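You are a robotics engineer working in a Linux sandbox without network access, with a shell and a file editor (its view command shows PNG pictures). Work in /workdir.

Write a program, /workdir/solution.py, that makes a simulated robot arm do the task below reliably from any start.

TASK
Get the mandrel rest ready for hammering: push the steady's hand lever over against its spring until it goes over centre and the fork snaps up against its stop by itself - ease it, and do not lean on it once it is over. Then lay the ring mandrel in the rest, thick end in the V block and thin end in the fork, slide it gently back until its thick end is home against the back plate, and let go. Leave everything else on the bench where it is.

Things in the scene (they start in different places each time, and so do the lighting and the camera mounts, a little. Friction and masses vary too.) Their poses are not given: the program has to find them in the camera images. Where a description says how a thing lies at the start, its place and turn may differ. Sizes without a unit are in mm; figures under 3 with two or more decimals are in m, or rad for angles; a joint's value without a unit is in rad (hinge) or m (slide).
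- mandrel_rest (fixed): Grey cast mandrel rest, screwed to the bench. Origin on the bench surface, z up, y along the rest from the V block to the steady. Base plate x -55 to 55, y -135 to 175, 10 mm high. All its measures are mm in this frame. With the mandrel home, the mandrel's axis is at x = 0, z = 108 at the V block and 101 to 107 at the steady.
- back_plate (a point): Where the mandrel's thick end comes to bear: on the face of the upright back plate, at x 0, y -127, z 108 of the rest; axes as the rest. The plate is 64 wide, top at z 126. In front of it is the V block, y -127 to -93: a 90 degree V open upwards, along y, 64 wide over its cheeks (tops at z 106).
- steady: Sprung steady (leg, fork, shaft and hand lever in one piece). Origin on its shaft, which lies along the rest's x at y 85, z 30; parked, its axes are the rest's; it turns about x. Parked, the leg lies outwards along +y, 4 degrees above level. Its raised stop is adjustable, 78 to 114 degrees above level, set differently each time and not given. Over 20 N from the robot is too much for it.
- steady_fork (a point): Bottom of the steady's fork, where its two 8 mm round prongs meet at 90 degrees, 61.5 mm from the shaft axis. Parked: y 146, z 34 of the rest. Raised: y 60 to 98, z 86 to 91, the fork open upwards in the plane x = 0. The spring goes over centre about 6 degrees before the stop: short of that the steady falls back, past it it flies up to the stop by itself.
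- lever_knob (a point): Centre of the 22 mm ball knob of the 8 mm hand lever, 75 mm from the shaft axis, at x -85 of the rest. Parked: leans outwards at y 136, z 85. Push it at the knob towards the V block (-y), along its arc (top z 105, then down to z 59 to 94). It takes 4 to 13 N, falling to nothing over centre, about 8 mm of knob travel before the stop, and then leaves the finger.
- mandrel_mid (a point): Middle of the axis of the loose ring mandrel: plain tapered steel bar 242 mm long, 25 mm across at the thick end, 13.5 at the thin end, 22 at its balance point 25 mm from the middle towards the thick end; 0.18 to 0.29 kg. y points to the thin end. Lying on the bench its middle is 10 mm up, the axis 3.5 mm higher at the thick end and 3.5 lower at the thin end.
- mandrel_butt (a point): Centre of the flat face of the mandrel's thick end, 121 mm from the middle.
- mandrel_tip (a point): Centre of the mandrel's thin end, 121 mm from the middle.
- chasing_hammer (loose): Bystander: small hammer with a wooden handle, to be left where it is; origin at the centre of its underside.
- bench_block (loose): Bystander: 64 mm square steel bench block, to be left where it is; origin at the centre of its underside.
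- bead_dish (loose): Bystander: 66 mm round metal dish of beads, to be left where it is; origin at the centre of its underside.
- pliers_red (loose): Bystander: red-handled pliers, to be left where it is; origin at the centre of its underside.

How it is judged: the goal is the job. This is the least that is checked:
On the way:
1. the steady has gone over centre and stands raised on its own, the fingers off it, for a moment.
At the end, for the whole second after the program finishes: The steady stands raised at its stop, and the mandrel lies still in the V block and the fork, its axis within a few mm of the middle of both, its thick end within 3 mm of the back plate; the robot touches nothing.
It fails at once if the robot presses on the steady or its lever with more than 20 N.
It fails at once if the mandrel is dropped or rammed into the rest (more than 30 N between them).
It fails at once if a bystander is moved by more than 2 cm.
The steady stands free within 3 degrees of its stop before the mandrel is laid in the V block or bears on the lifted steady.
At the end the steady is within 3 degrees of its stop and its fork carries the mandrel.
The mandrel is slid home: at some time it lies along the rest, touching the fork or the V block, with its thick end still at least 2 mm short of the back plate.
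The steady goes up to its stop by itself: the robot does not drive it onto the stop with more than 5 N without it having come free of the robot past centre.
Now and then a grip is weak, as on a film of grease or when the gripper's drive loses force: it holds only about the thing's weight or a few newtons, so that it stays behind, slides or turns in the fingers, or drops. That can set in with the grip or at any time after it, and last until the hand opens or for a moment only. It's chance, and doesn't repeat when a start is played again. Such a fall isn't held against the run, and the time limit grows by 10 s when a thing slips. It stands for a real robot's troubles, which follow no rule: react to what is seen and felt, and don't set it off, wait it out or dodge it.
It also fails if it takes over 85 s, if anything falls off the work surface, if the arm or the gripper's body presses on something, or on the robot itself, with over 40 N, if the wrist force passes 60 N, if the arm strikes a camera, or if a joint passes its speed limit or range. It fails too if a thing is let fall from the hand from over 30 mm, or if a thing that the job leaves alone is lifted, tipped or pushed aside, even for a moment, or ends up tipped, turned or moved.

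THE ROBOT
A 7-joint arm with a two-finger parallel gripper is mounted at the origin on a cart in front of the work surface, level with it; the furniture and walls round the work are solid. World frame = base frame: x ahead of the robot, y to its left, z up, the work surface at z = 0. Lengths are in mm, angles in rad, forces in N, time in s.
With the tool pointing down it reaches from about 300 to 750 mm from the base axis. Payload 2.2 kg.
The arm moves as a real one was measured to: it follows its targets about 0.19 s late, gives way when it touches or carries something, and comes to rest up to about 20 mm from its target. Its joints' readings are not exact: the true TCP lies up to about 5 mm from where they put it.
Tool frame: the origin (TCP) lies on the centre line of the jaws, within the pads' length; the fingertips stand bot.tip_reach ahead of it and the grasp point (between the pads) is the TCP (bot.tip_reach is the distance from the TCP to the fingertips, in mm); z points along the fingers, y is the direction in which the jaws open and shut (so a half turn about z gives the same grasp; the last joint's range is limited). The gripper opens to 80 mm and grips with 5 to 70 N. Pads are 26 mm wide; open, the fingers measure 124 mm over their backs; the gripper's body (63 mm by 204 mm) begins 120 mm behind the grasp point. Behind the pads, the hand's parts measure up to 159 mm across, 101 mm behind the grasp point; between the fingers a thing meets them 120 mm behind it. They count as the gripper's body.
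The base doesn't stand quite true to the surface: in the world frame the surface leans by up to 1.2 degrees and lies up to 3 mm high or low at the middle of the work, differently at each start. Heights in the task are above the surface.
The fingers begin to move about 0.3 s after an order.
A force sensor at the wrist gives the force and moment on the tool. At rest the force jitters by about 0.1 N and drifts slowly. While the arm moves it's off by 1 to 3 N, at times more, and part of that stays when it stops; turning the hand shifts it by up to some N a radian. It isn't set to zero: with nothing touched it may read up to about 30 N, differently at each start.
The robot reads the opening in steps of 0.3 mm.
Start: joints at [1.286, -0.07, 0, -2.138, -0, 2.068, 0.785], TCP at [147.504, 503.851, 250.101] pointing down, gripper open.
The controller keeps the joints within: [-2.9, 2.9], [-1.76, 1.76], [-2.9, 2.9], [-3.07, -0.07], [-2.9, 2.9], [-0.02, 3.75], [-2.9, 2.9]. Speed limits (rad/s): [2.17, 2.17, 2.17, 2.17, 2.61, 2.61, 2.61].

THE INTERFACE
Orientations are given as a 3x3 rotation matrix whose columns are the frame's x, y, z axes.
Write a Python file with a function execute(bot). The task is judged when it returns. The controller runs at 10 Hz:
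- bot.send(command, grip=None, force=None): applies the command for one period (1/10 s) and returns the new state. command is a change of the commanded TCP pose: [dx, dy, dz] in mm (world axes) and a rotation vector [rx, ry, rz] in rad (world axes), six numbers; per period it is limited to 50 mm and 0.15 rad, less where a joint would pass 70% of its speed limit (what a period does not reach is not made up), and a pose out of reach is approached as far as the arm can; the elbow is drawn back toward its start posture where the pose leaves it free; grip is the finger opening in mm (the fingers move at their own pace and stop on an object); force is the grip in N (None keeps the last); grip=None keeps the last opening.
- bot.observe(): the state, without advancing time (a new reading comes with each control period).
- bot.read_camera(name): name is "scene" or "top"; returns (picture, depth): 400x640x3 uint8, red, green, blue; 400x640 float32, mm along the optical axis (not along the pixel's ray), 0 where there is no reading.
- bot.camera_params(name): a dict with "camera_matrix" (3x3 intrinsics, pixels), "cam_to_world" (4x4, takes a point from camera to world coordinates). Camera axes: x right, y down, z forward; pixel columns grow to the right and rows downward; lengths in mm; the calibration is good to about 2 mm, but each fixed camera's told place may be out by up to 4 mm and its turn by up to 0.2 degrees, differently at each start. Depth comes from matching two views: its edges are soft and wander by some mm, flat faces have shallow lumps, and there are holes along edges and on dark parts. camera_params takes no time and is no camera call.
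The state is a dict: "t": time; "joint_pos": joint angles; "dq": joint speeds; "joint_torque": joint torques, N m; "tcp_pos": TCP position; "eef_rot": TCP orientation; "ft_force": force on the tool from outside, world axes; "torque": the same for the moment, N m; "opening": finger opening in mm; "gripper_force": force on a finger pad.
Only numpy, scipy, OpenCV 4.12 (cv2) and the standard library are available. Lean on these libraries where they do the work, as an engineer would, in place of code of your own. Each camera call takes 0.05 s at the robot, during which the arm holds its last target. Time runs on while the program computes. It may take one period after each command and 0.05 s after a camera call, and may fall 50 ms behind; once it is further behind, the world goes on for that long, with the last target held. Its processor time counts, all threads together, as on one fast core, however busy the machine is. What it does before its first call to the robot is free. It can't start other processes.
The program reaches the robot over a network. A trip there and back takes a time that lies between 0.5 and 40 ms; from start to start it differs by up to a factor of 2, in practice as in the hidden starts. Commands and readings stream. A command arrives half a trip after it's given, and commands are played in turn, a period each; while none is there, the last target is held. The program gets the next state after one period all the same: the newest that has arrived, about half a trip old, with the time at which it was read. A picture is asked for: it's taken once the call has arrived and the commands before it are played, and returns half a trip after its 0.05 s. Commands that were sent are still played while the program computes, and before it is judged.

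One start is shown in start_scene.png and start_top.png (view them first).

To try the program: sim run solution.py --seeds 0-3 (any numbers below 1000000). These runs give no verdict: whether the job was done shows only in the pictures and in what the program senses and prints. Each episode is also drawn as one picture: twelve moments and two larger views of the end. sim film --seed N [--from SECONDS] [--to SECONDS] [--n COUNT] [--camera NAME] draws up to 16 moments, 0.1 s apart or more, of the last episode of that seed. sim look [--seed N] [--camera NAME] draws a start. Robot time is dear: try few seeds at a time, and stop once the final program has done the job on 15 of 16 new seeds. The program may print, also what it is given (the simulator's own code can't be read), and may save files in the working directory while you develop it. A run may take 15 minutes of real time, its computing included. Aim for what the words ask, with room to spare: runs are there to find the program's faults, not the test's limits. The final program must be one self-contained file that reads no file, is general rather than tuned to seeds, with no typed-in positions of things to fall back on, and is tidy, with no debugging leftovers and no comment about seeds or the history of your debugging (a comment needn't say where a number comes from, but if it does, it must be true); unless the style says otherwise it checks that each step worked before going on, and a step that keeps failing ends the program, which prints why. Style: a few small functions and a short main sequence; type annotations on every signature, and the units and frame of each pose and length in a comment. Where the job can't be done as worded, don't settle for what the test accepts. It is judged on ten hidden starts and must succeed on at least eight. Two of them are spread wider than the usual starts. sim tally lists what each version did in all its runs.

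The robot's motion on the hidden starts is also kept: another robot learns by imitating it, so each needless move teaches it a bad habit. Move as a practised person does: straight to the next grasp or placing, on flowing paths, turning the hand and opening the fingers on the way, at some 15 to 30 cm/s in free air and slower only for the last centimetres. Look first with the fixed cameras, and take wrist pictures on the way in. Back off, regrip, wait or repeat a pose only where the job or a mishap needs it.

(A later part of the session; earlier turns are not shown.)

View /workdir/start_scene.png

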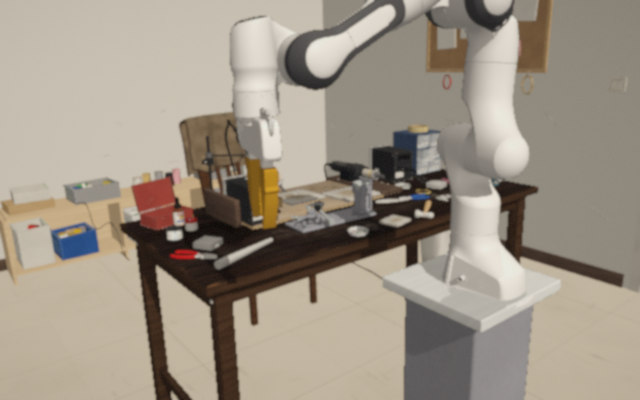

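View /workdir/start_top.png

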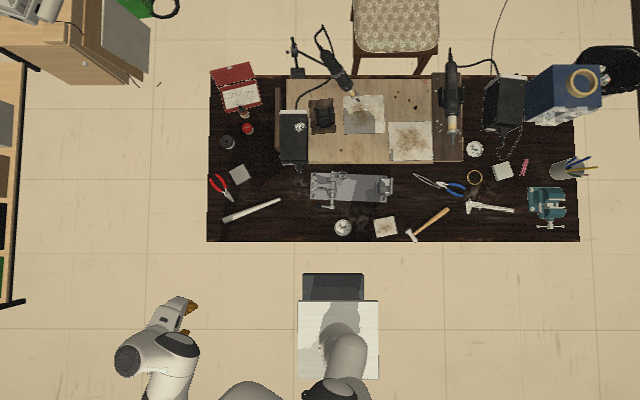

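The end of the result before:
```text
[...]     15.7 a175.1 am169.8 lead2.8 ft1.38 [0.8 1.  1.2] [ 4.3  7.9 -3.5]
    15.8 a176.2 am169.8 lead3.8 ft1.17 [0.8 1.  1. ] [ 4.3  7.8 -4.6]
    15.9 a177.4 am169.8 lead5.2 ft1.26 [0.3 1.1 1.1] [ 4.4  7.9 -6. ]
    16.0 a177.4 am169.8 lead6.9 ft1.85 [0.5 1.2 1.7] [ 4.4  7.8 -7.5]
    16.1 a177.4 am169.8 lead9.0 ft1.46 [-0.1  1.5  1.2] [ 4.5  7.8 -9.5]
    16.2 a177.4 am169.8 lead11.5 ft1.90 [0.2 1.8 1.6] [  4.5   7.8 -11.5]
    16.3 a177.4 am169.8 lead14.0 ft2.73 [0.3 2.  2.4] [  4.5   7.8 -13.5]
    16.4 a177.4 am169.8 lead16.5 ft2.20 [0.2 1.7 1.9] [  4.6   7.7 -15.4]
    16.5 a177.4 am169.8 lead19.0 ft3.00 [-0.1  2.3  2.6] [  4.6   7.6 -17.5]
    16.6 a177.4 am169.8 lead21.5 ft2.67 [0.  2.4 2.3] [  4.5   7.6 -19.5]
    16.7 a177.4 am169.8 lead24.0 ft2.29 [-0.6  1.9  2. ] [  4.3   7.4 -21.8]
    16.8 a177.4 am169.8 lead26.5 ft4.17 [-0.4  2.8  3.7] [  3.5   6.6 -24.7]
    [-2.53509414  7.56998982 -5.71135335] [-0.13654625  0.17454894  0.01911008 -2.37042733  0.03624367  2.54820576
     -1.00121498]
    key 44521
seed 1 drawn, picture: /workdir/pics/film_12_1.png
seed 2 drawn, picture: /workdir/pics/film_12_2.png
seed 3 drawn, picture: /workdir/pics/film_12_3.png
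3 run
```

```bash
cd /workdir; sim film --seed 1 --from 12 --to 18 --n 8
```

View /workdir/pics/film_12_3.png

```text
picture: /workdir/pics/part_0_1.png
```

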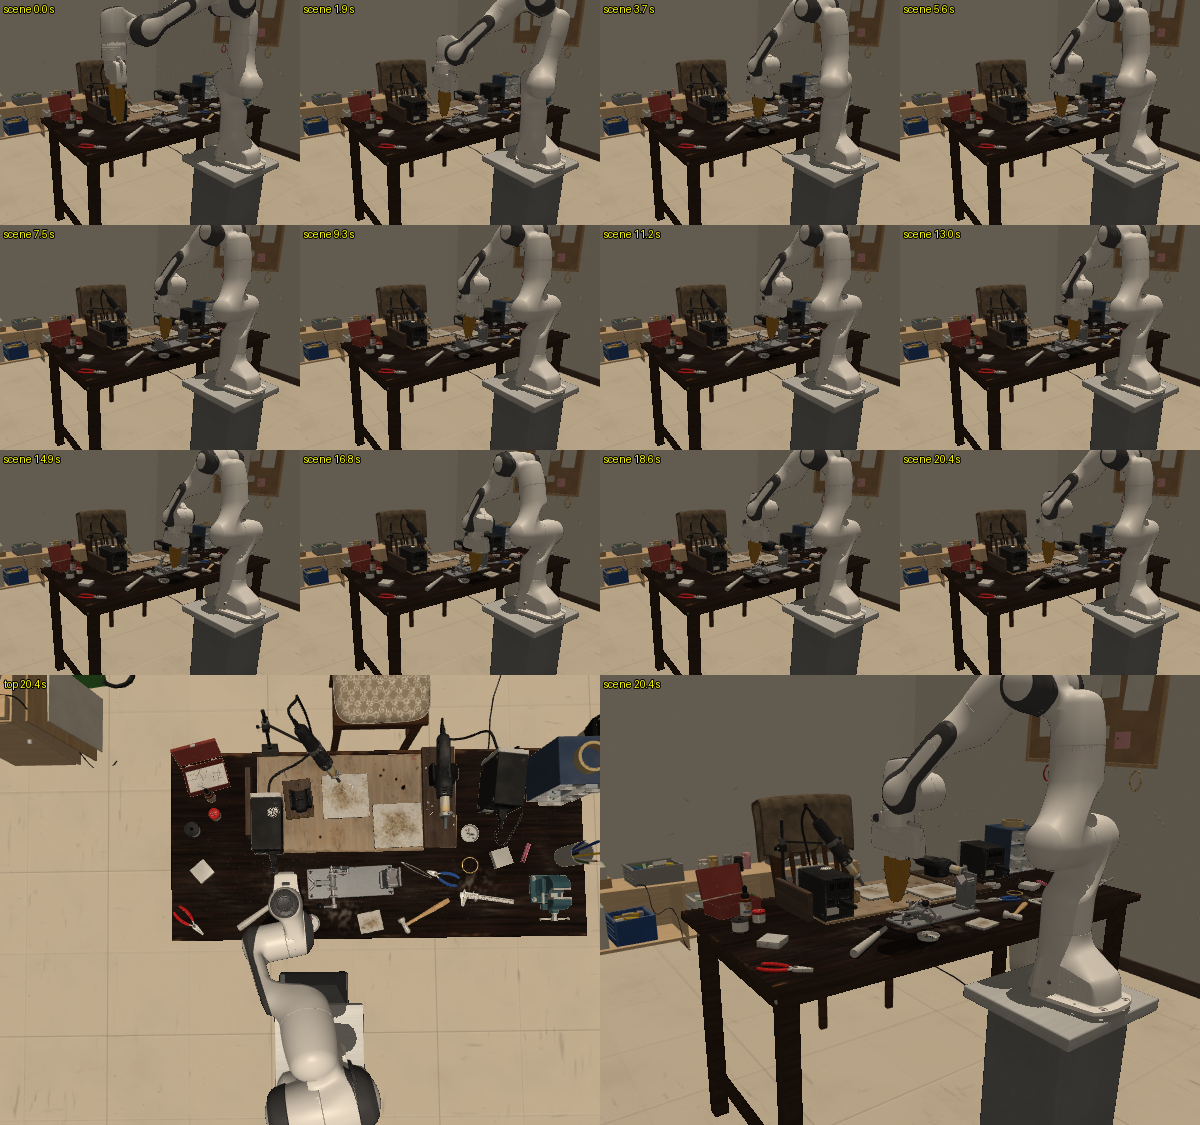

